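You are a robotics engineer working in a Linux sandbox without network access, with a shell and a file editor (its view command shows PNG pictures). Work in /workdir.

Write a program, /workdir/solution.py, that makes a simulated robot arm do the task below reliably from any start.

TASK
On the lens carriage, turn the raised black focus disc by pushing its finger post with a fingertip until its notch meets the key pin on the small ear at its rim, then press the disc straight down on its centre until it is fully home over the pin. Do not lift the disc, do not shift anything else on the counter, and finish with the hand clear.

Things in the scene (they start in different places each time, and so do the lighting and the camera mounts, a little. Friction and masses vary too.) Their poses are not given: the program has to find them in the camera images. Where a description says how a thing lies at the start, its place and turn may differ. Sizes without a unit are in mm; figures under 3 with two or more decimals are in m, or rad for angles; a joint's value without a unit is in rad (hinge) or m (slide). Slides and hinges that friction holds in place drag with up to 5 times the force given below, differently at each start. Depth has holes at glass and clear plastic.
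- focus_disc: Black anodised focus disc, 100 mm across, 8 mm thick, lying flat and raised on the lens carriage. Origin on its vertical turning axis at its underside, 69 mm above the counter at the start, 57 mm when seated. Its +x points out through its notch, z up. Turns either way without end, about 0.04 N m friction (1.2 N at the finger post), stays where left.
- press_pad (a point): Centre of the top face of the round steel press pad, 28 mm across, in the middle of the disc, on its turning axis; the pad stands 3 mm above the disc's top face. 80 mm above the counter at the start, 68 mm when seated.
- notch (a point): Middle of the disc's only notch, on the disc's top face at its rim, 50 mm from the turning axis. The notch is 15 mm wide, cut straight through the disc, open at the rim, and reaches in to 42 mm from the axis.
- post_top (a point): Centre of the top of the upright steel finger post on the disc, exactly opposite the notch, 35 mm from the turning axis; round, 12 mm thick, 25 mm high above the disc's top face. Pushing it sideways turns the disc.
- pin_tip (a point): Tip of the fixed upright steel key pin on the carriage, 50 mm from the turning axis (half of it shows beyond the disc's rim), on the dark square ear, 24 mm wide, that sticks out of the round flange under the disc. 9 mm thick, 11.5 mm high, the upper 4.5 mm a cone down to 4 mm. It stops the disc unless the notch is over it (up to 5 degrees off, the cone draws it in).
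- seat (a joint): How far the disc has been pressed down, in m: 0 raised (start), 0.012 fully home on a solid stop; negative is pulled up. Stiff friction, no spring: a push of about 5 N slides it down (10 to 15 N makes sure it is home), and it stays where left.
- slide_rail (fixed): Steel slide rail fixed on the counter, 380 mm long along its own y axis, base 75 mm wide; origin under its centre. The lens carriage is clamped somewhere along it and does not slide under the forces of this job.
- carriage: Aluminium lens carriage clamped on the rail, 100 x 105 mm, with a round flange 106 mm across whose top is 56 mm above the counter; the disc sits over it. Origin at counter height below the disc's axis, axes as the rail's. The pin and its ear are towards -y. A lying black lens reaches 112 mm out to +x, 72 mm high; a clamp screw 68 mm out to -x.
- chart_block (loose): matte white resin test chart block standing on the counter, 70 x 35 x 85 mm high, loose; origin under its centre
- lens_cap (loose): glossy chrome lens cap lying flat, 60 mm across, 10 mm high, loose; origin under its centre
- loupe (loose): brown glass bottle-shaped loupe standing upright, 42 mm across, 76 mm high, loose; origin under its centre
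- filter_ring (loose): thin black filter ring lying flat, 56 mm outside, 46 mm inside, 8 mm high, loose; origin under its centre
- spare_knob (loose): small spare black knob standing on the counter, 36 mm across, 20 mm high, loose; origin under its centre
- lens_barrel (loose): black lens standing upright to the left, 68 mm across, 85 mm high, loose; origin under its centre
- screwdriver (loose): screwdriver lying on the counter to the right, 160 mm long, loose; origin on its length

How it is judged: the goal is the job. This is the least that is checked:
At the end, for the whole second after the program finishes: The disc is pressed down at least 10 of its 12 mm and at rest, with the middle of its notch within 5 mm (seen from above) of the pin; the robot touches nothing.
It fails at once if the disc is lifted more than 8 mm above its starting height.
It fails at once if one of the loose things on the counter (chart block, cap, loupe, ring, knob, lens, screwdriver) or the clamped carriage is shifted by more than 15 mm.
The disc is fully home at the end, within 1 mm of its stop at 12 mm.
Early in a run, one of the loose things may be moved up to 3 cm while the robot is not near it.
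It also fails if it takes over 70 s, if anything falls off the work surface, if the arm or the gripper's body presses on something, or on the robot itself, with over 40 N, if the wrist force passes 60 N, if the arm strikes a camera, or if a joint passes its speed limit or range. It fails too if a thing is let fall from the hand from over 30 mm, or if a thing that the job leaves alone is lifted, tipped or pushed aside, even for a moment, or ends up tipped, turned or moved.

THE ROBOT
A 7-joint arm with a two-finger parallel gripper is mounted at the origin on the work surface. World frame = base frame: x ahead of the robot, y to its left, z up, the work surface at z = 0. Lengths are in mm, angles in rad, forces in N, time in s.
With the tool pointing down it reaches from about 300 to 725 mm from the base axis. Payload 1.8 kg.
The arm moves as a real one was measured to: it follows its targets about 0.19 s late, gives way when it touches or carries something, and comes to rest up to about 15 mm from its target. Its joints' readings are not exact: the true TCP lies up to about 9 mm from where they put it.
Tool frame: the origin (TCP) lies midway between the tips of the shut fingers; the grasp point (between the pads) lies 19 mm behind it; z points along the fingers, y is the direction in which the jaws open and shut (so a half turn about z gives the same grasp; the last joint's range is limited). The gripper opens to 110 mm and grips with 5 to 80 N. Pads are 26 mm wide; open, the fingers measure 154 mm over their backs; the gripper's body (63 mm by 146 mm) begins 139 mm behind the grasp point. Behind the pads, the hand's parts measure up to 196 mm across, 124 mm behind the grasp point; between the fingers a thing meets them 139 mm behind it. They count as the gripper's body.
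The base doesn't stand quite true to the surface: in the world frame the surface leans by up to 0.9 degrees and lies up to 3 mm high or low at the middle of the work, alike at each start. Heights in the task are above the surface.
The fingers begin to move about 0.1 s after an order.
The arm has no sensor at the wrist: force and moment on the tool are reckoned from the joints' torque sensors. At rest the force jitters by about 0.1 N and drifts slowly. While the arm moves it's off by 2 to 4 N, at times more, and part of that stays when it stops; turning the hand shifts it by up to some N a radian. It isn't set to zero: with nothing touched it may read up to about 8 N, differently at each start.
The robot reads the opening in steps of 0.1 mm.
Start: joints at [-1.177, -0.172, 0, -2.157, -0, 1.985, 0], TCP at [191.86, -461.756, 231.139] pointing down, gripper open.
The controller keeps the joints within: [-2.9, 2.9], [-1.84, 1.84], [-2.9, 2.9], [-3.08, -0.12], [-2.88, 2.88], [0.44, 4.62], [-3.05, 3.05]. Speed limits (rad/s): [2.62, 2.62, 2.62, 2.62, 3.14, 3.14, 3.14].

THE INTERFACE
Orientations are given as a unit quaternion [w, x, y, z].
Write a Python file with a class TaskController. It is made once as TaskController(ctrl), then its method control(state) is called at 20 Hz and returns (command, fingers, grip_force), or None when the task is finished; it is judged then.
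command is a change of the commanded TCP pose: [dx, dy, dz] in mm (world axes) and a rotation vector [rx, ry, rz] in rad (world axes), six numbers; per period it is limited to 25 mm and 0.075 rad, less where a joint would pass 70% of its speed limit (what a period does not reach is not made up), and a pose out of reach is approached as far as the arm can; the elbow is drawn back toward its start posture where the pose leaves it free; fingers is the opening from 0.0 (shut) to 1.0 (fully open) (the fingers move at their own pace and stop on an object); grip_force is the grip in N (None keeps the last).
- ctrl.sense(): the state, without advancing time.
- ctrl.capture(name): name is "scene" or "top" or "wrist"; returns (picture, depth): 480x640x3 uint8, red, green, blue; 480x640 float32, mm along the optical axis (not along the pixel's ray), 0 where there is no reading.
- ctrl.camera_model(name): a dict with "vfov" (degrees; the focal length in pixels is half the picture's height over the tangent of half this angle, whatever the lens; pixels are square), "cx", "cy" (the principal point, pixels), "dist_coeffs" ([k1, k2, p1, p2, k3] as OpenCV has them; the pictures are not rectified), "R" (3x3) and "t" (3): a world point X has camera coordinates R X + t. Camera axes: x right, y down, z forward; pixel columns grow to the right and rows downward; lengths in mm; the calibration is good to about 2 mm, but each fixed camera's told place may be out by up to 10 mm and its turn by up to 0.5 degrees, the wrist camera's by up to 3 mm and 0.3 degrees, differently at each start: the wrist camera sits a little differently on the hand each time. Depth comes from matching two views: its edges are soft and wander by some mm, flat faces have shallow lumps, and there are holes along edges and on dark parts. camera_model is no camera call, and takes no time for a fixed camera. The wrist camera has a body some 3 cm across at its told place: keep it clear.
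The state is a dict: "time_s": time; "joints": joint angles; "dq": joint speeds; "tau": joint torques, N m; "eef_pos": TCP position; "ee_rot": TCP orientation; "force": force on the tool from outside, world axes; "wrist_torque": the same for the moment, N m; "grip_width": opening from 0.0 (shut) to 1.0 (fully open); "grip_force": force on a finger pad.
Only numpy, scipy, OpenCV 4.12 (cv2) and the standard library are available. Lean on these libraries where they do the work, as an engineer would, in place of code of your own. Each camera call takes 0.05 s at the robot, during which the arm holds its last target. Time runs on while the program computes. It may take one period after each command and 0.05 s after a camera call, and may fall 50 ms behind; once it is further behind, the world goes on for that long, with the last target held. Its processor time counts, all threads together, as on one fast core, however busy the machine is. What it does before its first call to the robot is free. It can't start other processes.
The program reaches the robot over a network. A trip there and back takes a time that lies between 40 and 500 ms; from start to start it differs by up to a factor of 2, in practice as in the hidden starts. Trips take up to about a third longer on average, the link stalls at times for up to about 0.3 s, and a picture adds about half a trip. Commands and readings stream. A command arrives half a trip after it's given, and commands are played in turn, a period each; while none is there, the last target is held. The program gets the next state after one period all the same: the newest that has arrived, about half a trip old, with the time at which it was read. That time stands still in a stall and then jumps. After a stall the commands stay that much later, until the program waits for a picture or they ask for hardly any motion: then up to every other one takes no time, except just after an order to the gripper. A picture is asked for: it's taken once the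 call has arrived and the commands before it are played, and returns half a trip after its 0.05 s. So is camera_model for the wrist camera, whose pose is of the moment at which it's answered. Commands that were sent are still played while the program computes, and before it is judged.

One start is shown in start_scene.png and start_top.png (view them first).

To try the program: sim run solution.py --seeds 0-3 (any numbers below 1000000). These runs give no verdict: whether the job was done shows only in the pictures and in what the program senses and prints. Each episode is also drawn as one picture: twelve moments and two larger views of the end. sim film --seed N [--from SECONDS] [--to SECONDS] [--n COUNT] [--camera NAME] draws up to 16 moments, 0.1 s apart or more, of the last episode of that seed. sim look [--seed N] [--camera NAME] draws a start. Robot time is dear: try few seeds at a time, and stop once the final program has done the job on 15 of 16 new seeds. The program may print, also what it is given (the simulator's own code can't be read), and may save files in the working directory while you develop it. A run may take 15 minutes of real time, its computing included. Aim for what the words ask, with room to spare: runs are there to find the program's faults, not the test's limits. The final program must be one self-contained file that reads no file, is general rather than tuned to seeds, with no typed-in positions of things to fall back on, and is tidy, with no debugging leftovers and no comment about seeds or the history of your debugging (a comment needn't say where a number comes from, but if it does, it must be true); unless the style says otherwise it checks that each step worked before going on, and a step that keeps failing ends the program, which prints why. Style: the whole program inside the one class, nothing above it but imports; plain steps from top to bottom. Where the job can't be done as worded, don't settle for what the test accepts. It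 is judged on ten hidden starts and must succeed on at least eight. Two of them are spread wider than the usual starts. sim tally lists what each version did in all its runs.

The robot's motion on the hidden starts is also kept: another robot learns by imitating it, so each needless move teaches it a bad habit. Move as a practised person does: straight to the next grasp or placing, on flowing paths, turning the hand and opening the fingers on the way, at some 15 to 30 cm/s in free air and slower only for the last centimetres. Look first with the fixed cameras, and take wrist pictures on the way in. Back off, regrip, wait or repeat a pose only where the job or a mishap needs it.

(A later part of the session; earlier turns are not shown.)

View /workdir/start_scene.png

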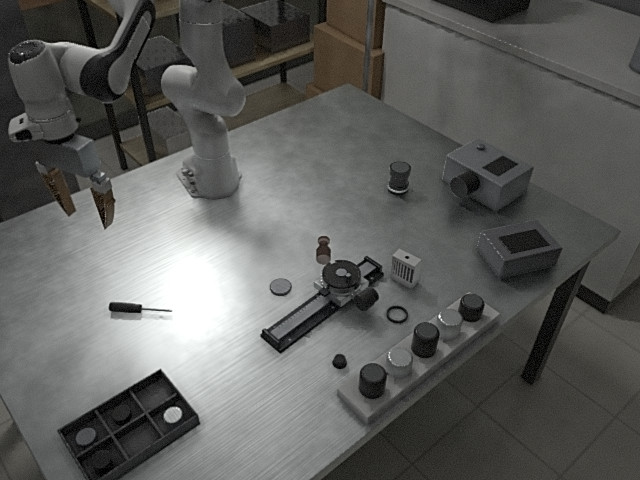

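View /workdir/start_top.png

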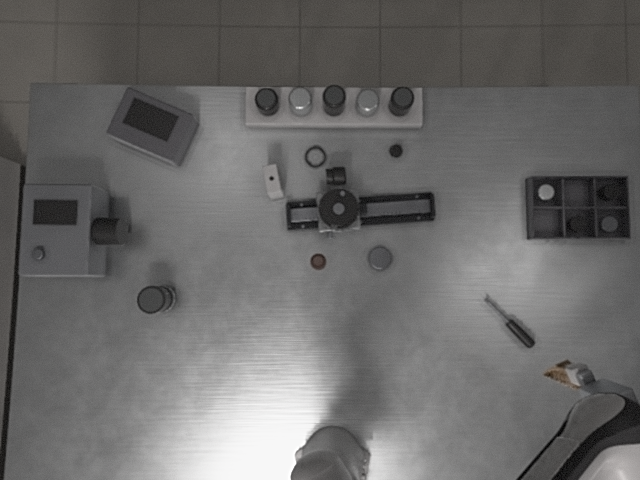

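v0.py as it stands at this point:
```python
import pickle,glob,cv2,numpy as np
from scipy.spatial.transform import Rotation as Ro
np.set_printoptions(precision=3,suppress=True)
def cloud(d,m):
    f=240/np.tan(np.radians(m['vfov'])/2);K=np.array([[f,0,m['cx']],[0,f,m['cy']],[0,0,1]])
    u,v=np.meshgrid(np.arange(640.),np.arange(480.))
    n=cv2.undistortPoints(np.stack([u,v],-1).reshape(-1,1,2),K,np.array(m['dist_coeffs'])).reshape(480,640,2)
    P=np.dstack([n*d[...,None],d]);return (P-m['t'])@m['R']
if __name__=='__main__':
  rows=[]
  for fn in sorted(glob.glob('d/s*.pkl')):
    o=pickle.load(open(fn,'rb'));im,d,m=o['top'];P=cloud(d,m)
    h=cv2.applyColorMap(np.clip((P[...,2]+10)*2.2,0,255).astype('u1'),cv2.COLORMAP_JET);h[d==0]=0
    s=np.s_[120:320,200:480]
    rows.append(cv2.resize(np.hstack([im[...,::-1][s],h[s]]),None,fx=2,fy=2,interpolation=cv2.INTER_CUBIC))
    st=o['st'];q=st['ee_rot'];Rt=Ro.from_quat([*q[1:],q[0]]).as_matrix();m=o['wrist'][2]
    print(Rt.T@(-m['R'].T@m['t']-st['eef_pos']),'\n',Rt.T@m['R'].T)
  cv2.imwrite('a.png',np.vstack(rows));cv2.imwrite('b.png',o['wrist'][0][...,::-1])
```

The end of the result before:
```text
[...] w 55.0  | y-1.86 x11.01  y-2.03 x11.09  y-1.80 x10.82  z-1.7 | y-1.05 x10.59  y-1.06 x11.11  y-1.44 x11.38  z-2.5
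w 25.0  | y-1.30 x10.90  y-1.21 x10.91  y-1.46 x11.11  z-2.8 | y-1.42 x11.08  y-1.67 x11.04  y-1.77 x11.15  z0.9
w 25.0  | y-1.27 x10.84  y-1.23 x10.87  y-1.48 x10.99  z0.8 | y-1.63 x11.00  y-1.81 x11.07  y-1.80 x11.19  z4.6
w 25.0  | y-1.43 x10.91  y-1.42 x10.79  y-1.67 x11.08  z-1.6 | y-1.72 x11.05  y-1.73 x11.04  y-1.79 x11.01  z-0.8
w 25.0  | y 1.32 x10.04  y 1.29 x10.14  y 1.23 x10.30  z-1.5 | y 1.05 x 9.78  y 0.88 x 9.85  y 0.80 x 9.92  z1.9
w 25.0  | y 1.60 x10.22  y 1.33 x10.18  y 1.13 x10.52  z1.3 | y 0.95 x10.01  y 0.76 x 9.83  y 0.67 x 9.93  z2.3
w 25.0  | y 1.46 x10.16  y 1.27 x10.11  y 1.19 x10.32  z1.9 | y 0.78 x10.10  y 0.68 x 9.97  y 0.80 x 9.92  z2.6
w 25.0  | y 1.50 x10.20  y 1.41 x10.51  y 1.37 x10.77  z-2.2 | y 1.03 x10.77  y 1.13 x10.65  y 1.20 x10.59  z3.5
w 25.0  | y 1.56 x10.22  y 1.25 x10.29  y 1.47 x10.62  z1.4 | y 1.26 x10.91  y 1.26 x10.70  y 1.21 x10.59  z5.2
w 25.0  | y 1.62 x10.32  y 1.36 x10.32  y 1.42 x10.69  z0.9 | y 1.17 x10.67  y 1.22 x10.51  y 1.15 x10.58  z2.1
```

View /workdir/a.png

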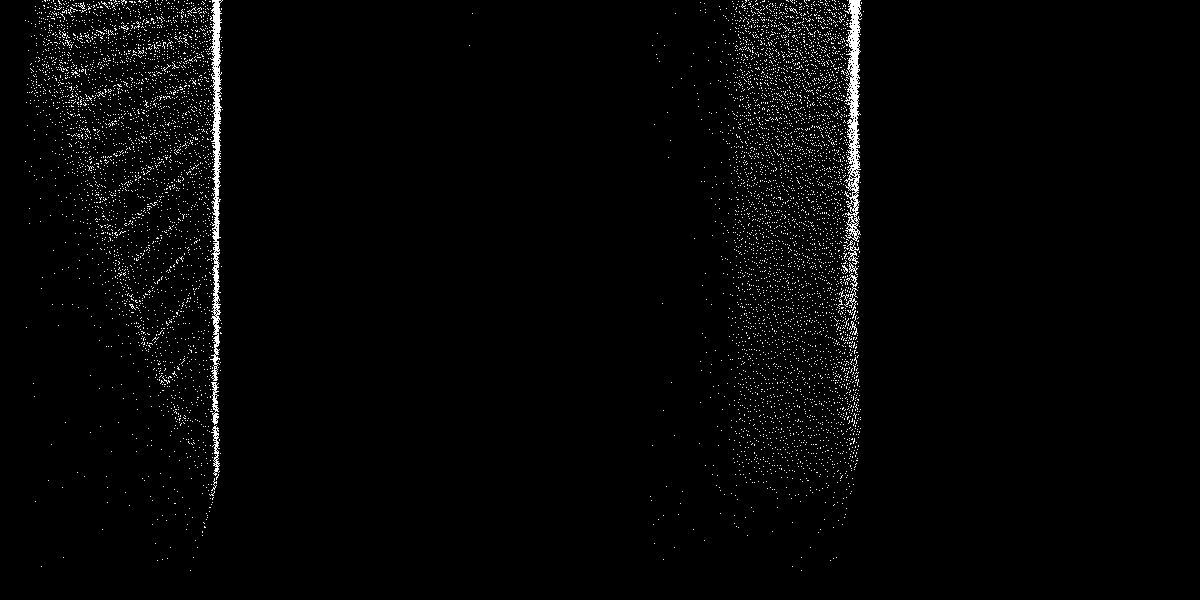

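```bash
cd /workdir; cat > v4.py <<'E'
import pickle,glob,cv2,numpy as np
from v0 import *
rows=[]
for fn,k in zip(sorted(glob.glob('d/e*.pkl')),(2,0,0)):
    log,pics,info=pickle.load(open(fn,'rb'))
    im,d,m,st=pics[k];P=cloud(d,m)[d>0];c=info[0];b=info[2]
    z=np.median(P[(np.hypot(*(P[:,:2]-c).T)<35)&(P[:,2]<95),2]);h=P[:,2]-z+77
    k=(np.hypot(*(P[:,:2]-c).T)<28)&(h>78.7)&(h<82);c2=np.median(P[k,:2],0);print(z,c2-c)
    Q=(P[:,:2]-c2)@np.array([[np.cos(b),-np.sin(b)],[np.sin(b),np.cos(b)]])
    k=(abs(Q[:,1])<200)&(abs(Q[:,0])<80)&(h<110);Q=Q[k];h=h[k]
    H=np.zeros((160,400));H[(80-Q[:,0]).astype(int),(200-Q[:,1]).astype(int)]=h+10
    rows.append(cv2.resize(cv2.applyColorMap(np.clip(H*2.2,0,255).astype('u1'),cv2.COLORMAP_JET),None,fx=3,fy=3,interpolation=0))
    k=(Q[:,1]<-85)&(Q[:,1]>-110)
    print([(v,round(np.median(h[k&(abs(Q[:,0]-v)<2)]))) for v in range(-48,49,4) if (k&(abs(Q[:,0]-v)<2)).any()])
cv2.imwrite('a.png',np.vstack(rows))
E
python3 v4.py
```

View /workdir/a.png

```text
79.02723492539843 [ 12.979 -12.405]
[(-48, 3), (-44, 2), (-40, 3), (-36, 14), (-32, 15), (-28, 15), (-24, 15), (-20, 15), (-16, 28), (-12, 29), (-8, 29), (-4, 28), (0, 28), (4, 28), (8, 28), (12, 28), (16, 26), (20, 14), (24, 14), (28, 14), (32, 14), (36, 14), (40, 3), (44, 2), (48, 2)]
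77.16418114645363 [-1.384 -3.868]
[(-48, 3), (-44, 4), (-40, 11), (-36, 15), (-32, 15), (-28, 15), (-24, 16), (-20, 24), (-16, 29), (-12, 29), (-8, 29), (-4, 29), (0, 29), (4, 29), (8, 29), (12, 29), (16, 17), (20, 15), (24, 15), (28, 15), (32, 16), (36, 8), (40, 3), (44, 3), (48, 3)]
78.9870949179049 [-2.402 -6.304]
[(16, 30), (20, 28), (24, 16), (28, 14), (32, 15), (36, 15), (40, 15), (44, 7), (48, 3)]
```

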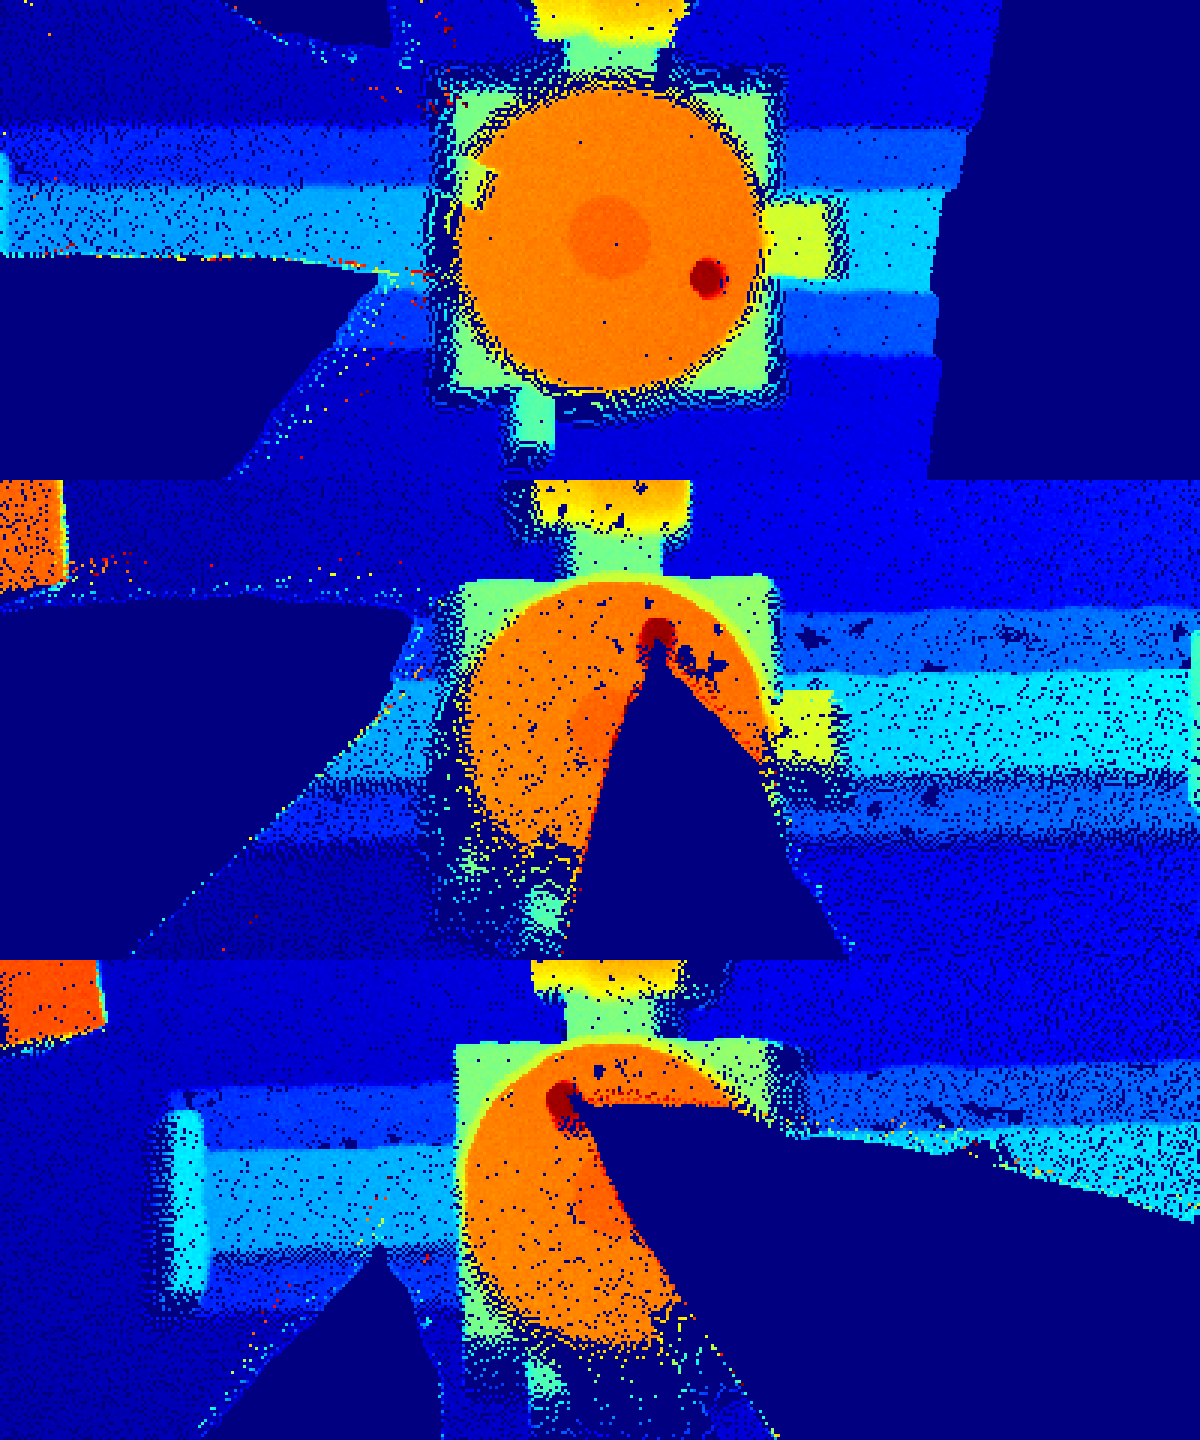

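```bash
cd /workdir; cat > solution.py <<'E'
import cv2
import numpy as np
from scipy.ndimage import gaussian_filter1d
from scipy.spatial.transform import Rotation


class TaskController:
    """Turns the focus disc by its post until the notch is over the pin, then presses it home.

    Lengths are in mm, angles in rad. The hand always points down, so a pose is [x, y, z, yaw].
    The job is the generator job(): every yield is the pose commanded for one period.
    """

    DT = 0.05

    # The disc and the rail.
    DISC_RADIUS, DISC_TOP = 50.0, 77.0
    PAD_RADIUS, PAD_HEIGHT = 14.0, 3.0
    POST_ARM, POST_RADIUS, POST_HEIGHT = 35.0, 6.0, 25.0
    SEAT_TRAVEL = 12.0
    RAIL_STEPS = ((37.5, 12.0), (17.0, 26.0))   # half width and height of the base and the slide

    # The robot.
    FULL_OPENING = 110.0
    FINGER_FRONT = 11.0     # tool x of the fingers' sides that face the wrist camera
    GRIP = 40.0
    LAG = 0.30              # s from giving a command to reading its effect
    YAW_PLAY = 0.15         # how far friction leaves the last joint behind its target
    YAW_RANGE = 2.7         # the last joint is kept within this

    # The plan; heights are of the fingertips over the raised disc's top face.
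    OPENING = 76.0
    LOOK_HEIGHT, PUSH_HEIGHT, CLEAR_HEIGHT = 48.0, 11.0, 70.0
    ALIGNED = np.radians(2.5)
    MAX_PRESS = 38.0
    TRIES = 3

    class Failure(Exception):
        """A step did not work; the text says why."""

    def __init__(self, ctrl):
        self.ctrl = ctrl
        self.state = ctrl.sense()
        self.stale = 0          # periods since the last new reading
        self.backlog = 0        # periods by which a stall may have put the commands back
        self.target = self.pose()
        self.opening = self.FULL_OPENING
        self.lenses = {}
        self.steps = self.job()

    def control(self, state):
        self.stale = self.stale + 1 if state["time_s"] == self.state["time_s"] else 0
        self.backlog = max(self.backlog, self.stale)
        self.state = state
        try:
            pose = next(self.steps)
        except StopIteration:
            return None
        except self.Failure as why:
            print("Stopped:", why)
            return None
        step = pose - self.target
        step[:3] *= 24.0 / max(24.0, np.linalg.norm(step[:3]))
        step[3] = np.clip(step[3], -0.074, 0.074)
        self.target = self.target + step
        return np.r_[step[:3], 0.0, 0.0, step[3]], self.opening / self.FULL_OPENING, self.GRIP

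    # ------------------------------------------------------------------ the job

    def job(self):
        self.read_wrist_mount()
        self.survey()
        for _ in range(self.TRIES):
            yield from self.reach_over_post()
            yield from self.align_notch()
            yield from self.move_over_pad()
            yield from self.press()
            yield from self.withdraw()
            drop = self.measure_drop()
            if drop > self.SEAT_TRAVEL - 1.5:
                print(f"Done: the disc went down {drop:.1f} mm.")
                return
            print(f"The disc is only {drop:.1f} mm down.")
        raise self.Failure("the disc does not go home")

    def survey(self):
        """Finds the disc, its post and the pin's direction roughly, with the top camera."""
        model = self.ctrl.camera_model("top")
        for _ in range(self.TRIES):
            _, depth = self.ctrl.capture("top")
            points = (self.camera_points("top", model, depth) - model["t"]) @ model["R"]
            reach = np.hypot(points[:, 0], points[:, 1])
            points = points[(points[:, 0] > 200) & (reach < 800) & (abs(points[:, 1]) < 500)]
            counter = self.fit_plane(points[::7], (15.0, 8.0, 5.0))
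            xy, height = points[:, :2], self.height_over(counter, points)
            centre, fit = self.find_disc(xy, height - self.DISC_TOP, cell=3.0, tolerance=9.0)
            xy = xy - centre
            post = self.find_post(xy, height - self.DISC_TOP)
            rail = self.find_rail(xy, height, 0.0, np.pi / 2, np.radians(1.0))
            radius = np.linalg.norm(xy, axis=1)
            lens = xy[(radius > 70) & (radius < 110) & (height > 50)]
            lens = lens[abs(lens @ self.unit(rail)) < 25]
            if fit > 0.5 and post is not None and len(lens) > 20:
                # The lens lies along the rail's +x, the pin along its -y.
                lens_on_left = np.median(lens @ self.unit(rail + np.pi / 2)) > 0
                self.pin = rail if lens_on_left else rail + np.pi
                self.centre, self.post, self.top = centre, post, self.DISC_TOP
                self.raised_top = None
                return
        raise self.Failure("the top camera shows no disc on a carriage")

    def reach_over_post(self):
        """Brings the half-open hand over the post, its jaws along the rim, and looks closely."""
        self.opening = self.OPENING
        for _ in range(self.TRIES):
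            place = self.centre + self.POST_ARM * self.unit(self.post)
            yaw = self.choose_yaw()
            yaw += self.YAW_PLAY * np.sign(yaw - self.pose()[3] - self.azimuth_change(place))
            yield from self.travel(np.r_[place, self.top + self.LOOK_HEIGHT, yaw], speed=290.0)
            yield from self.come_to_rest()
            if self.look(calibrate=True):
                return
        raise self.Failure("the wrist camera does not find the pad and the post")

    def align_notch(self):
        """Pushes the post until the wrist camera shows the notch over the pin."""
        for _ in range(self.TRIES + 1):
            if abs(self.turn_left()) < self.ALIGNED:
                return
            yield from self.push_post()
            if not any(self.look() for _ in range(self.TRIES)):
                yield from self.withdraw()
                raise self.Failure("the pad and the post are out of sight after the push")
        if abs(self.turn_left()) >= self.ALIGNED:
            yield from self.withdraw()
            raise self.Failure(f"the notch stays {np.degrees(self.turn_left()):.0f} deg off the pin")

    def push_post(self):
        """Sweeps one finger in behind the post and round with it, the hand turning along.

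        Progress is counted in mm of the post's path, from the touch. The command runs on until
        the progress that is read, plus that still under way, is the whole turn.
        """
        turn = self.turn_left()
        way, length = np.sign(turn), abs(turn) * self.POST_ARM
        start = self.pose()
        facing = np.pi * np.round((start[3] - self.post) / np.pi)
        first = min(self.push_progress(way, facing, 0.0), 0.0)
        lead = self.target - self.push_pose(way, facing, first)
        sent, speed, trim = [first], 0.0, np.zeros(4)
        for tick in range(int(12.0 / self.DT)):
            reached = self.push_progress(way, facing, sent[-1])
            if reached > length - 0.4 and self.speed() < 4.0 and not self.stale:
                return
            if sent[-1] - reached > 50.0:
                break
            late = round(self.LAG / self.DT) + self.backlog
            under_way = sent[-1] - sent[max(len(sent) - 1 - late, 0)]
            cruise = np.interp(sent[-1], (-15.0, 0.0), (70.0, 40.0))
            speed = np.clip(4.0 * (length - reached - under_way), 0.0, min(cruise, speed + 6.0))
            sent.append(sent[-1] + speed * self.DT)

            # Friction pulls the hand off the path: trim its radius, height and yaw.
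            fade = 1.0 - self.ease(tick * self.DT / 0.6)
            if reached > -5.0 and fade == 0.0 and not self.stale:
                miss = self.push_pose(way, facing, reached) - self.pose()
                trim = np.clip(trim + 1.2 * self.DT * miss, (-8, -8, -6, -0.1), (8, 8, 6, 0.1))
            pose = self.push_pose(way, facing, sent[-1]) + trim + fade * lead
            pose[3] += (1.0 - fade) * way * self.YAW_PLAY
            yield pose
        yield from self.withdraw()
        raise self.Failure("the disc does not turn")

    def move_over_pad(self):
        """Backs off the post and swings in to the disc's middle, shutting the fingers."""
        outward = self.unit(self.post)
        goal = np.r_[self.centre, self.top + self.PUSH_HEIGHT + 2.0, self.target[3]]
        via = goal.copy()
        via[:2] += 0.6 * outward * (outward @ (self.target[:2] - self.centre))
        via[2] = max(self.target[2], goal[2] + 5.0)
        for pose in self.travel(goal, speed=110.0, via=via):
            if outward @ (self.pose()[:2] - self.centre) < 20.0:
                self.opening = 0.0
            yield pose
        for tick in range(int(4.0 / self.DT)):
            miss = self.centre - self.pose()[:2]
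            if -outward @ miss < 20.0:
                self.opening = 0.0
            if self.width() < 12.0 and np.linalg.norm(miss) < 3.5:
                return
            settled = tick * self.DT >= self.LAG and not self.stale
            yield self.target + np.r_[2.0 * self.DT * miss * settled, 0.0, 0.0]
        yield from self.withdraw()
        raise self.Failure("the shut fingers do not get over the pad")

    def press(self):
        """Presses down until the disc has slid and the force rises against the stop."""
        pad = self.raised_top + self.PAD_HEIGHT
        unloaded = self.state["force"][2]
        limit, sliding = self.MAX_PRESS, []
        for _ in range(int(8.0 / self.DT)):
            pose = self.pose()
            force, sunk = self.state["force"][2] - unloaded, pad - pose[2]
            if 4.0 < sunk < 8.0:
                sliding.append(force)
            elif sunk >= 8.0 and sliding:
                limit = np.clip(np.median(sliding) + 10.0, 15.0, self.MAX_PRESS)
            if force > limit or pose[2] - self.target[2] > 70.0:
                return
            speed = np.interp(limit - force, (3.0, 20.0), (10.0, 35.0))
            step = np.r_[1.5 * (self.centre - pose[:2]), -speed, 0.0] * self.DT
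            yield self.target + step * (not self.stale)

    def withdraw(self):
        """Lifts the hand straight up, clear of the post."""
        here = self.pose()
        goal = np.r_[here[:2], self.top + self.CLEAR_HEIGHT, self.target[3]]
        yield from self.travel(goal, speed=180.0)
        yield from self.come_to_rest()

    # ------------------------------------------------------------------ geometry of the push

    def turn_left(self):
        """The shorter turn that brings the notch, which is opposite the post, to the pin."""
        return self.wrap(self.pin + np.pi - self.post)

    def azimuth_change(self, place):
        here = self.pose()
        return np.arctan2(place[1], place[0]) - np.arctan2(here[1], here[0])

    def choose_yaw(self):
        """Of the yaws that set a finger's face across the post's path, the nearest one that
        leaves the last joint room for the whole turn."""
        middle, turn = np.arctan2(self.centre[1], self.centre[0]), self.turn_left()
        yaws = self.post + np.pi * np.arange(-3, 4)
        excess = np.maximum(abs(yaws - middle), abs(yaws + turn - middle)) - self.YAW_RANGE
        cost = abs(yaws - self.pose()[3]) + 100.0 * np.maximum(excess, 0.0)
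        return self.limit_yaw(yaws[cost.argmin()])

    def limit_yaw(self, yaw):
        middle = np.arctan2(self.centre[1], self.centre[0])
        return np.clip(yaw, middle - self.YAW_RANGE, middle + self.YAW_RANGE)

    def push_pose(self, way, facing, progress):
        """The pose with the trailing finger's inner face on the post, or that far short of it."""
        angle = self.post + way * max(progress, 0.0) / self.POST_ARM
        yaw = self.limit_yaw(angle + facing)
        ahead = way * self.unit(yaw - facing + np.pi / 2)
        offset = self.OPENING / 2 - self.POST_RADIUS + min(progress, 0.0)
        place = self.centre + self.POST_ARM * self.unit(angle) + offset * ahead
        return np.r_[place, self.top + self.PUSH_HEIGHT, yaw]

    def push_progress(self, way, facing, near):
        """The progress that the hand's read pose amounts to; negative short of the post."""
        pose = self.pose()
        radial = pose[3] - facing
        ahead = way * self.unit(radial + np.pi / 2)
        lead = ahead @ (pose[:2] - self.centre) - (self.width() / 2 - self.POST_RADIUS)
        gap = ahead @ self.unit(self.post) * self.POST_ARM - lead
        if near < self.POST_ARM and gap > 0.0:
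            return -gap
        turned = way * (radial - self.post) + np.arcsin(np.clip(lead / self.POST_ARM, -1.0, 1.0))
        return turned * self.POST_ARM

    # ------------------------------------------------------------------ motion

    def pose(self):
        """The pose that is read; the joints tell which whole turn the yaw is in."""
        x_axis, joints = self.tool_rotation()[:, 0], self.state["joints"]
        rough = joints[0] + joints[2] - joints[6]
        yaw = rough + self.wrap(np.arctan2(x_axis[1], x_axis[0]) - rough)
        return np.r_[self.state["eef_pos"], yaw]

    def tool_rotation(self):
        return Rotation.from_quat(np.roll(self.state["ee_rot"], -1)).as_matrix()

    def width(self):
        return self.state["grip_width"] * self.FULL_OPENING

    def speed(self):
        """A rough speed of the hand, from the joint speeds and their levers."""
        return np.linalg.norm(self.state["dq"] * (500, 500, 500, 450, 350, 350, 70))

    def travel(self, goal, speed, via=None):
        """Moves to the goal with soft starts and stops, bent towards via if that is given."""
        start = self.target.copy()
        via = (start + goal) / 2 if via is None else via
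        cruise = max(np.linalg.norm((goal - start)[:3]) / speed, abs(goal[3] - start[3]) / 1.3, 0.2)
        ramp = np.hanning(round(min(cruise, 0.6) / self.DT) + 4)[1:-1]
        rate = np.convolve(np.ones(int(np.ceil(cruise / self.DT))), ramp)
        for s in np.cumsum(rate) / rate.sum():
            yield (1 - s) ** 2 * start + 2 * s * (1 - s) * via + s ** 2 * goal

    def come_to_rest(self):
        for tick in range(int(2.0 / self.DT)):
            if tick >= 2 and self.speed() < 12.0 and not self.stale:
                return
            yield self.target

    # ------------------------------------------------------------------ the wrist camera

    def read_wrist_mount(self):
        """Notes the wrist camera's told pose in the tool frame, while the arm stands still."""
        self.wrist = self.ctrl.camera_model("wrist")
        tool, turn = self.tool_rotation(), self.wrist["R"]
        self.mount_turn = tool.T @ turn.T
        self.mount_place = tool.T @ (-turn.T @ self.wrist["t"] - self.state["eef_pos"])

    def calibrate_mount(self, points):
        """Corrects the camera's place so that the fingers appear where they are (tool frame)."""
        half, shifts = self.width() / 2, []
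        points = points[(abs(points[:, 2] + 35) < 20) & (abs(points[:, 0]) < 20)]
        for side in (-1, 1):
            x, out = points[:, 0], side * points[:, 1] - half
            face = (abs(x) < 7) & (abs(out) < 5)
            if face.sum() < 50:
                continue
            inner = np.median(out[face])
            front = (x > 5) & (out > inner + 1) & (out < 20)
            if front.sum() >= 50:
                shifts.append((np.percentile(x[front], 75) - self.FINGER_FRONT, side * inner, 0.0))
        shift = np.mean(shifts, axis=0) if shifts else np.zeros(3)
        self.mount_place = self.mount_place - shift
        return shift

    def wrist_view(self, calibrate=False):
        """A wrist picture, and the points round the disc without the fingers (world frame)."""
        picture, depth = self.ctrl.capture("wrist")
        self.state, self.backlog = self.ctrl.sense(), 0
        points = self.camera_points("wrist", self.wrist, depth) @ self.mount_turn.T + self.mount_place
        if calibrate:
            points = points - self.calibrate_mount(points)
        finger = (points[:, 2] < 3) & (abs(points[:, 0]) < 18) & (abs(points[:, 1]) > self.width() / 2 - 1.5)
        points = points[~finger & (points[:, 2] > -35)] @ self.tool_rotation().T + self.state["eef_pos"]
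        return picture, points[np.linalg.norm(points[:, :2] - self.centre, axis=1) < 190]

    def disc_plane(self, points):
        """The plane of the disc's top face, clear of the pad and the rim."""
        radius = np.linalg.norm(points[:, :2] - self.centre, axis=1)
        face = points[(radius > 18) & (radius < 44) & (abs(points[:, 2] - self.top) < 20)]
        return self.fit_plane(face, (4.0, 2.0, 1.2)) if len(face) > 500 else None

    def look(self, calibrate=False):
        """Measures the disc's centre and height and the post's and the pin's directions."""
        picture, points = self.wrist_view(calibrate)
        near = points[np.linalg.norm(points[:, :2] - self.centre, axis=1) < 85]
        level = near[(np.linalg.norm(near[:, :2] - self.centre, axis=1) < 35) & (near[:, 2] < self.top + 20), 2]
        if len(level) < 500:
            return False
        centre, fit = self.find_disc(near[:, :2], near[:, 2] - np.median(level), cell=1.0, tolerance=5.0)
        if fit < 0.4:
            return False
        self.centre = centre
        plane = self.disc_plane(near)
        if plane is None:
            return False

        # Carry each point down the disc's axis onto its face, so that a lean does no harm.
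        height = self.height_over(plane, points)
        xy = points[:, :2] + height[:, None] * plane[:2]
        angle = self.find_post(xy - centre, height)
        if angle is None:
            return False
        pad = self.find_circle(picture, plane, centre, self.PAD_HEIGHT, self.PAD_RADIUS)
        post = self.find_circle(picture, plane, pad + self.POST_ARM * self.unit(angle),
                                self.POST_HEIGHT, self.POST_RADIUS)
        if abs(np.linalg.norm(post - pad) - self.POST_ARM) > 2.0:
            return False
        self.centre, self.top = pad, plane @ np.r_[pad, 1.0]
        self.post += self.wrap(np.arctan2(*(post - pad)[::-1]) - self.post)
        if self.raised_top is None:
            self.raised_top = self.top
        height += self.DISC_TOP - (self.raised_top - self.top)
        self.pin = self.find_rail(xy - pad, height, self.pin, np.radians(4.0), np.radians(0.2))
        return True

    def measure_drop(self):
        """How far the disc's face now lies below where it started."""
        for _ in range(self.TRIES):
            plane = self.disc_plane(self.wrist_view()[1])
            if plane is not None:
                self.top = plane @ np.r_[self.centre, 1.0]
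                return self.raised_top - self.top
        raise self.Failure("the disc is out of sight after the press")

    def find_circle(self, picture, plane, guess, height, radius):
        """The centre of a light round top, at a height over the disc, in the wrist picture."""
        cell, slack = 0.25, 4.0
        edge = int((radius + 1.5) / cell)
        half = edge + int(slack / cell)
        offsets = np.moveaxis(np.mgrid[-half:half + 1, -half:half + 1], 0, -1) * cell
        feet = (guess + offsets).reshape(-1, 2)
        world = np.c_[feet - height * plane[:2], feet @ plane[:2] + plane[2] + height]
        seen = ((world - self.state["eef_pos"]) @ self.tool_rotation() - self.mount_place) @ self.mount_turn
        pixels, _ = cv2.projectPoints(seen, np.zeros(3), np.zeros(3), *self.intrinsics(self.wrist))
        grey = np.log(picture.mean(axis=2, dtype=np.float32) + 10.0)
        patch = cv2.remap(grey, pixels.reshape(offsets.shape).astype(np.float32), None, cv2.INTER_LINEAR)
        beyond = np.hypot(*np.mgrid[-edge:edge + 1, -edge:edge + 1]) * cell - radius
        ring = -beyond * np.exp(-(beyond / 0.7) ** 2)
        ring[ring < 0] *= -ring[ring > 0].sum() / ring[ring < 0].sum()
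        score = cv2.matchTemplate(patch, ring.astype(np.float32), cv2.TM_CCORR)
        return guess + np.array(np.unravel_index(score.argmax(), score.shape)) * cell - slack

    # ------------------------------------------------------------------ shapes in depth pictures

    def camera_points(self, name, model, depth):
        """The pixels that have a depth reading, as points in the camera's frame."""
        if name not in self.lenses:
            rows, columns = np.indices(depth.shape, dtype=np.float32)
            rays = cv2.undistortPoints(np.dstack([columns, rows]).reshape(-1, 1, 2), *self.intrinsics(model))
            self.lenses[name] = np.c_[rays[:, 0], np.ones(len(rays), np.float32)]
        depth = depth.ravel()
        return (self.lenses[name] * depth[:, None])[depth > 0]

    def find_disc(self, xy, height, cell, tolerance):
        """The best place for a disc-sized round at height 0, and how well it fits, up to 1."""
        corner = xy.min(axis=0)
        index = ((xy - corner) / cell).astype(int)
        level = np.zeros(index.max(axis=0) + 1, np.float32)
        level[index[:, 0], index[:, 1]] = np.where(abs(height) < tolerance, 1.0, -1.0)
        half = int(1.3 * self.DISC_RADIUS / cell)
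        radius = np.hypot(*np.mgrid[-half:half + 1, -half:half + 1]) * cell / self.DISC_RADIUS
        template = np.where(radius < 1.0, 1.0, -1.0) * (radius < 1.3)
        score = cv2.filter2D(level, -1, template / abs(template).sum(), borderType=cv2.BORDER_CONSTANT)
        best = np.unravel_index(score.argmax(), score.shape)
        return corner + (np.array(best) + 0.5) * cell, score[best]

    def find_post(self, xy, height):
        """The direction of what stands up from the disc at the post's radius, or None."""
        on_track = abs(np.linalg.norm(xy, axis=1) - self.POST_ARM) < self.POST_RADIUS + 2.0
        tall = on_track & (height > 8.0) & (height < self.POST_HEIGHT + 6.0)
        if tall.sum() < 3:
            return None
        degrees = np.degrees(np.arctan2(xy[tall, 1], xy[tall, 0]))
        votes, edges = np.histogram(degrees, 360, (-180, 180), weights=(height[tall] - 8.0) ** 2)
        return np.radians(edges[gaussian_filter1d(votes, 6.0, mode="wrap").argmax()] + 0.5)

    def find_rail(self, xy, height, guess, span, step):
        """The direction through the disc's axis along which the heights match the rail's section."""
        radius = np.linalg.norm(xy, axis=1)
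        keep = np.flatnonzero((radius > 65) & (radius < 190) & (height < 33))
        keep = keep[::len(keep) // 15000 + 1]
        angles = guess + np.arange(-span, span + step / 2, step)
        aside = abs(xy[keep] @ self.unit(angles + np.pi / 2))
        score = sum(np.where(height[keep] > top - 6.5, 1.0, -1.0) @ np.clip(half + 0.5 - aside, 0.0, 1.0)
                    for half, top in self.RAIL_STEPS)
        return angles[gaussian_filter1d(score, 1.5, mode="nearest").argmax()]

    # ------------------------------------------------------------------ small tools

    @classmethod
    def fit_plane(cls, points, tolerances):
        """[a, b, c] of z = a x + b y + c through the bulk of the points."""
        plane = np.array([0.0, 0.0, np.median(points[:, 2])])
        for tolerance in tolerances:
            close = points[abs(cls.height_over(plane, points)) < tolerance]
            plane = np.linalg.lstsq(np.c_[close[:, :2], np.ones(len(close))], close[:, 2], rcond=None)[0]
        return plane

    @staticmethod
    def height_over(plane, points):
        return points[:, 2] - points[:, :2] @ plane[:2] - plane[2]

    @staticmethod
    def intrinsics(model):
        focal = 240.0 / np.tan(np.radians(model["vfov"]) / 2)
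        matrix = np.array([[focal, 0.0, model["cx"]], [0.0, focal, model["cy"]], [0.0, 0.0, 1.0]])
        return matrix, np.asarray(model["dist_coeffs"], float)

    @staticmethod
    def unit(angle):
        return np.array([np.cos(angle), np.sin(angle)])

    @staticmethod
    def wrap(angle):
        return (angle + np.pi) % (2 * np.pi) - np.pi

    @staticmethod
    def ease(share):
        share = np.clip(share, 0.0, 1.0)
        return share * share * (3.0 - 2.0 * share)
E
cat > wrap.txt <<'E'

import pickle
Base=TaskController
class TaskController(Base):
    def __init__(s,ctrl):
        s.log=[];s.pics=[];s.circ=[];s.phase=''
        cap=ctrl.capture
        class C:
            sense=staticmethod(ctrl.sense);camera_model=staticmethod(ctrl.camera_model)
            def capture(_,n):
                r=cap(n);s.pics.append((n,*r,ctrl.sense()));return r
        super().__init__(C())
        for n in 'reach_over_post push_post move_over_pad press withdraw'.split():
            def mk(n,f):
                def g():
                    s.phase=n;t=s.state['time_s'];yield from f()
                    print('%-16s %.2f-%.2f'%(n,t,s.state['time_s']),'pose-c',np.round(s.pose()[:3]-np.r_[s.centre,s.top],1),'q7 %.2f'%s.state['joints'][6],'backlog',s.backlog)
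                return g
            setattr(s,n,mk(n,getattr(s,n)))
    def show(s,t): print(t,'c',s.centre.round(1),'top %.1f post %.1f pin %.1f left %.1f'%(s.top,*np.degrees([s.post,s.pin,s.turn_left()])))
    def survey(s):
        super().survey();s.show('survey');s.name='%d_%d'%tuple(s.centre)
    def calibrate_mount(s,p):
        r=super().calibrate_mount(p);print('mount',r.round(2));return r
    def find_circle(s,pic,plane,g,h,r):
        o=super().find_circle(pic,plane,g,h,r)
        w=np.r_[o-h*plane[:2],o@plane[:2]+plane[2]+h]
        c=((w-s.state['eef_pos'])@s.tool_rotation()-s.mount_place)@s.mount_turn
        px=cv2.projectPoints(c[None],np.zeros(3),np.zeros(3),*s.intrinsics(s.wrist))[0].ravel()
        s.circ.append((len(s.pics)-1,px,r*436/c[2]));s.dbg=getattr(s,'dbg','')+' r%d d%s tool%s'%(r,(o-g).round(1),((w-s.state['eef_pos'])@s.tool_rotation()).round(1));return o
    def look(s,calibrate=False):
        s.dbg='';r=super().look(calibrate);s.show(' look %s'%r);print('    ',s.dbg,'w %.1f'%s.width());return r
    def control(s,st):
        r=super().control(st);s.log.append((s.phase,st,s.target.copy(),s.pose(),getattr(s,'centre',None)))
        if r is None: pickle.dump((s.log,s.pics,s.circ,s.wrist,s.ctrl.camera_model('top')),open('/workdir/d/r_%s.pkl'%getattr(s,'name','x'),'wb'))
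        return r
E
cat > off.py <<'E'
import pickle,glob,numpy as np,time
from solution import TaskController as T
for fn in sorted(glob.glob('d/s*.pkl')):
    o=pickle.load(open(fn,'rb'))
    class C:
        sense=lambda s:o['st'];camera_model=lambda s,n:o[n][2];capture=lambda s,n:o[n][:2]
    t=T(C());t.read_wrist_mount();t0=time.time();t.survey();print(t.centre,np.degrees([t.post,t.pin,t.turn_left(),t.choose_yaw()]),time.time()-t0)
    for e in glob.glob('d/e*.pkl'):
        log,pics,info=pickle.load(open(e,'rb'))
        if np.linalg.norm(info[0]-t.centre)<8:
            for p in pics:
                C.sense=lambda s:p[3];C.capture=lambda s,n:p[:2];t0=time.time()
                print('  ',t.look(True),t.centre,t.top,np.degrees([t.post,t.pin]),time.time()-t0)
E
python3 off.py
```

```text
[ 492.50021977 -102.4752545 ] [-120.5  256.  -163.5   59.5] 0.13237810134887695
[543.50263387  71.50869226] [-26.5 -90.  116.5 -26.5] 0.08674049377441406
   True [540.03483713  61.75197324] 77.45478066171381 [-26.15005803 -89.6       ] 0.10603094100952148
   True [539.41122133  62.76626529] 77.5132213972351 [-25.5 -89.4] 0.06686234474182129
   False [541.00141876  62.69911583] 77.5132213972351 [-25.5 -89.4] 0.06347370147705078
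   False [540.53272655  61.67485552] 77.5132213972351 [-25.5 -89.4] 0.05930519104003906
[558.50561472  17.50446028] [  3.5 246.   62.5   3.5] 0.08082270622253418
   True [554.0072086    9.58823269] 79.34881969522009 [  2.0761826 247.       ] 0.09860801696777344
   True [553.95991875  10.8772172 ] 79.38044967050216 [  1.9090319 247.       ] 0.07137489318847656
   True [554.7823651   10.17126032] 80.10036466129772 [ 41.38902006 247.2       ] 0.06844639778137207
   True [553.82054562   9.60753863] 79.47915556326218 [  3.04779916 247.2       ] 0.06743168830871582
[477.51505119 110.52652618] [ -73.5  -52.  -158.5  106.5] 0.07074189186096191
   True [491.30227705  87.66025835] 78.08809145037674 [-49.86981675 -51.8       ] 0.1002810001373291
   False [491.05048193  89.32438274] 78.08809145037674 [-49.86981675 -51.8       ] 0.06692910194396973
   True [491.07532272  93.44567776] 79.28072470918352 [-73.10839823 -52.        ] 0.07384300231933594
   True [490.74443888  93.22677235] 78.70691359010324 [-73.4013507 -51.6      ] 0.07317924499511719
```

```bash
cd /workdir; python3 - <<'E'
s=open('solution.py').read()
def R(a,b):
    global s
    assert s.count(a)==1,a
    s=s.replace(a,b)
R('''half-open hand over the post, its jaws along the rim, and looks closely."""
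        self.opening = self.OPENING''','''open hand over the post, its jaws along the rim, and looks closely."""
        self.opening = self.FULL_OPENING''')
R('''        first = min(self.push_progress(way, facing, 0.0), 0.0)
''','''        first = self.push_progress(way, facing, 0.0, self.OPENING)
        first = min(first, -20.0 if start[2] > self.top + self.POST_HEIGHT else 0.0)
        self.opening = self.OPENING
''')
R("self.push_progress(way, facing, sent[-1])\n","self.push_progress(way, facing, sent[-1], self.width())\n")
R("def push_progress(self, way, facing, near):","def push_progress(self, way, facing, near, opening):")
R("- (self.width() / 2 - self.POST_RADIUS)\n","- (opening / 2 - self.POST_RADIUS)\n")
R('''        if abs(np.linalg.norm(post - pad) - self.POST_ARM) > 2.0:
''','''        on_top = (np.linalg.norm(xy - post, axis=1) < self.POST_RADIUS) & (abs(height - self.POST_HEIGHT) < 3)
        if on_top.sum() < 120 or abs(np.linalg.norm(post - pad) - self.POST_ARM) > 2.0:
''')
open('solution.py','w').write(s)
E
python3 off.py; cat solution.py wrap.txt > dev.py; sim run dev.py --seeds 0-2
```

```text
[ 492.50021977 -102.4752545 ] [-120.5  256.  -163.5   59.5] 0.11226701736450195
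[543.50263387  71.50869226] [-26.5 -90.  116.5 -26.5] 0.0712578296661377
   True [540.03483713  61.75197324] 77.45478066171381 [-26.15005803 -89.6       ] 0.09411406517028809
   True [539.41122133  62.76626529] 77.5132213972351 [-25.5 -89.4] 0.06785440444946289
   False [541.00141876  62.69911583] 77.5132213972351 [-25.5 -89.4] 0.06480026245117188
   False [540.53272655  61.67485552] 77.5132213972351 [-25.5 -89.4] 0.06798100471496582
[558.50561472  17.50446028] [  3.5 246.   62.5   3.5] 0.07747817039489746
   True [554.0072086    9.58823269] 79.34881969522009 [  2.0761826 247.       ] 0.09653425216674805
   True [553.95991875  10.8772172 ] 79.38044967050216 [  1.9090319 247.       ] 0.0707700252532959
   False [555.0323651   10.67126032] 79.38044967050216 [  1.9090319 247.       ] 0.06490087509155273
   True [553.84585698   9.48424963] 79.48432451232962 [  3.2279871 247.2      ] 0.07075381278991699
[477.51505119 110.52652618] [ -73.5  -52.  -158.5  106.5] 0.07181572914123535
   False [491.05227705  88.16025835] 77.0 [-73.5 -52. ] 0.10216736793518066
   False [491.66130348  89.06070681] 77.0 [-73.5 -52. ] 0.06672406196594238
   True [491.05452383  93.47023719] 79.27884110567076 [-73.10839823 -51.8       ] 0.07244753837585449
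   True [490.84520456  93.22677235] 78.70787142958011 [-73.32378844 -51.6       ] 0.07226014137268066
seed 0: ran (20.76 s, 0.32 s of it while the program computed)
  peaks (forces smoothed over 0.04 s; joint_speed as a share of its limit): {'wrist_N': 21.74, 'joint_speed': 0.37}
  printed:
    survey c [558.5  17.5] top 77.0 post 2.5 pin 246.0 left 63.5
    mount [-0.36  1.29  0.  ]
     look True c [553.8  10.8] top 79.1 post 2.3 pin 247.2 left 64.9
          r14 d[-0.5 -0.2] tool[-41.1  -3.4  40.1] r6 d[0.  0.5] tool[-6.5  1.4 18. ] w 109.9
    reach_over_post  0.00-5.28 pose-c [40.8  4.9 43.3] q7 -0.11 backlog 0
    push_post        5.28-14.14 pose-c [-19.3  37.8  11.1] q7 -1.57 backlog 0
     look True c [555.   11.1] top 80.0 post 68.7 pin 247.2 left -1.5
          r14 d[0.8 0.2] tool[-39.3  16.5   7.5] r6 d[0.5 0. ] tool[ -7.8  32.3 -14.4] w 76.0
    move_over_pad    14.28-15.41 pose-c [-1.5 -2.3 13.8] q7 -1.64 backlog 0
    press            15.41-17.76 pose-c [ -3.3  -2.2 -11.4] q7 -1.65 backlog 1
    withdraw         17.76-19.31 pose-c [ 4.7 -3.4 68.6] q7 -1.65 backlog 1
    Done: the disc went down 11.9 mm.
seed 1: ran (31.47 s, 0.44 s of it while the program computed)
  peaks (forces smoothed over 0.04 s; joint_speed as a share of its limit): {'wrist_N': 20.33, 'joint_speed': 0.43}
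  printed:
    survey c [477.5 110.5] top 77.0 post -76.5 pin -52.0 left -155.5
    mount [ 0.06 -1.45  0.  ]
     look True c [491.4  89.6] top 78.1 post -72.9 pin -51.8 left -158.9
          r14 d[0.2 0.2] tool[ 5.3 14.1 44.4] r6 d[-0.2  0. ] tool[-28.5  11.4  20.9] w 109.9
    reach_over_post  0.00-5.53 pose-c [-10.8 -10.5  47.4] q7 -1.81 backlog 0
    push_post        5.53-14.90 pose-c [15.5 45.7 11. ] q7 1.79 backlog 0
     look True c [491.5  94.5] top 78.6 post -241.1 pin -51.6 left 9.5
          r14 d[-0.5  0.2] tool[40.4 16.5  7.1] r6 d[0.2 0.3] tool[  8.6  33.1 -13.7] w 76.0
    push_post        15.02-20.19 pose-c [-45.4   3.8  12. ] q7 0.67 backlog 1
     look True c [489.5  93.9] top 78.6 post -235.1 pin -51.4 left 3.7
          r14 d[-0.5 -0.2] tool[ 41.2 -15.5   8.3] r6 d[1.  0.2] tool[ 10.2 -32.5 -12.6] w 76.0
    push_post        20.37-25.12 pose-c [-45.6   4.3  10.1] q7 0.71 backlog 0
     look True c [489.4  93.9] top 78.7 post -232.3 pin -51.4 left 0.9
          r14 d[ 0.2 -0.5] tool[ 42.1 -18.3   6.4] r6 d[1.  0.5] tool[  9.5 -32.5 -14.4] w 76.0
    move_over_pad    25.26-27.17 pose-c [-0.3  3.2 12.3] q7 0.68 backlog 2
    press            27.17-28.62 pose-c [ -2.6  -0.9 -11.1] q7 0.67 backlog 2
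    withdraw         28.62-30.02 pose-c [ 4.8  3.2 68.1] q7 0.67 backlog 2
    Done: the disc went down 11.8 mm.
seed 2: ran (25.71 s, 0.42 s of it while the program computed)
  peaks (forces smoothed over 0.04 s; joint_speed as a share of its limit): {'wrist_N': 17.78, 'joint_speed': 0.39}
  printed:
    survey c [543.5  71.5] top 77.0 post -26.5 pin -90.0 left 116.5
    mount [-0.76  1.03  0.  ]
     look True c [539.2  63.6] top 77.2 post -24.9 pin -89.2 left 115.7
          r14 d[-0.5  0.5] tool[-36.4  10.2  41.9] r6 d[ 0.  -0.2] tool[-2.1  3.8 19.4] w 109.9
    reach_over_post  0.00-5.67 pose-c [ 35.6 -11.9  45.1] q7 0.75 backlog 0
    push_post        5.67-15.93 pose-c [-38.8  23.4  11.1] q7 -1.91 backlog 2
     look True c [540.7  63.8] top 78.4 post 105.0 pin -89.0 left -14.0
          r14 d[0.  0.5] tool[-40.5  23.    6.7] r6 d[0.2 0.2] tool[ -6.2  32.  -14.9] w 76.0
    push_post        16.09-19.16 pose-c [31.5 35.6 11. ] q7 -1.34 backlog 2
     look True c [540.3  63.4] top 77.8 post 90.5 pin -89.0 left 0.5
          r14 d[-0.5 -0.2] tool[-37.4 -30.4   8.2] r6 d[0. 0.] tool[ -2.  -32.5 -13.1] w 76.0
    move_over_pad    19.40-21.27 pose-c [ 3.3 -1.   9.8] q7 -1.37 backlog 0
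    press            21.27-22.68 pose-c [-3.  -0.5 -9.8] q7 -1.37 backlog 0
    withdraw         22.68-24.12 pose-c [ 4.7 -0.4 68.3] q7 -1.37 backlog 0
    Done: the disc went down 11.6 mm.
seed 0 drawn, picture: /workdir/pics/film_10_0.png
seed 1 drawn, picture: /workdir/pics/film_10_1.png
seed 2 drawn, picture: /workdir/pics/film_10_2.png
3 run
```

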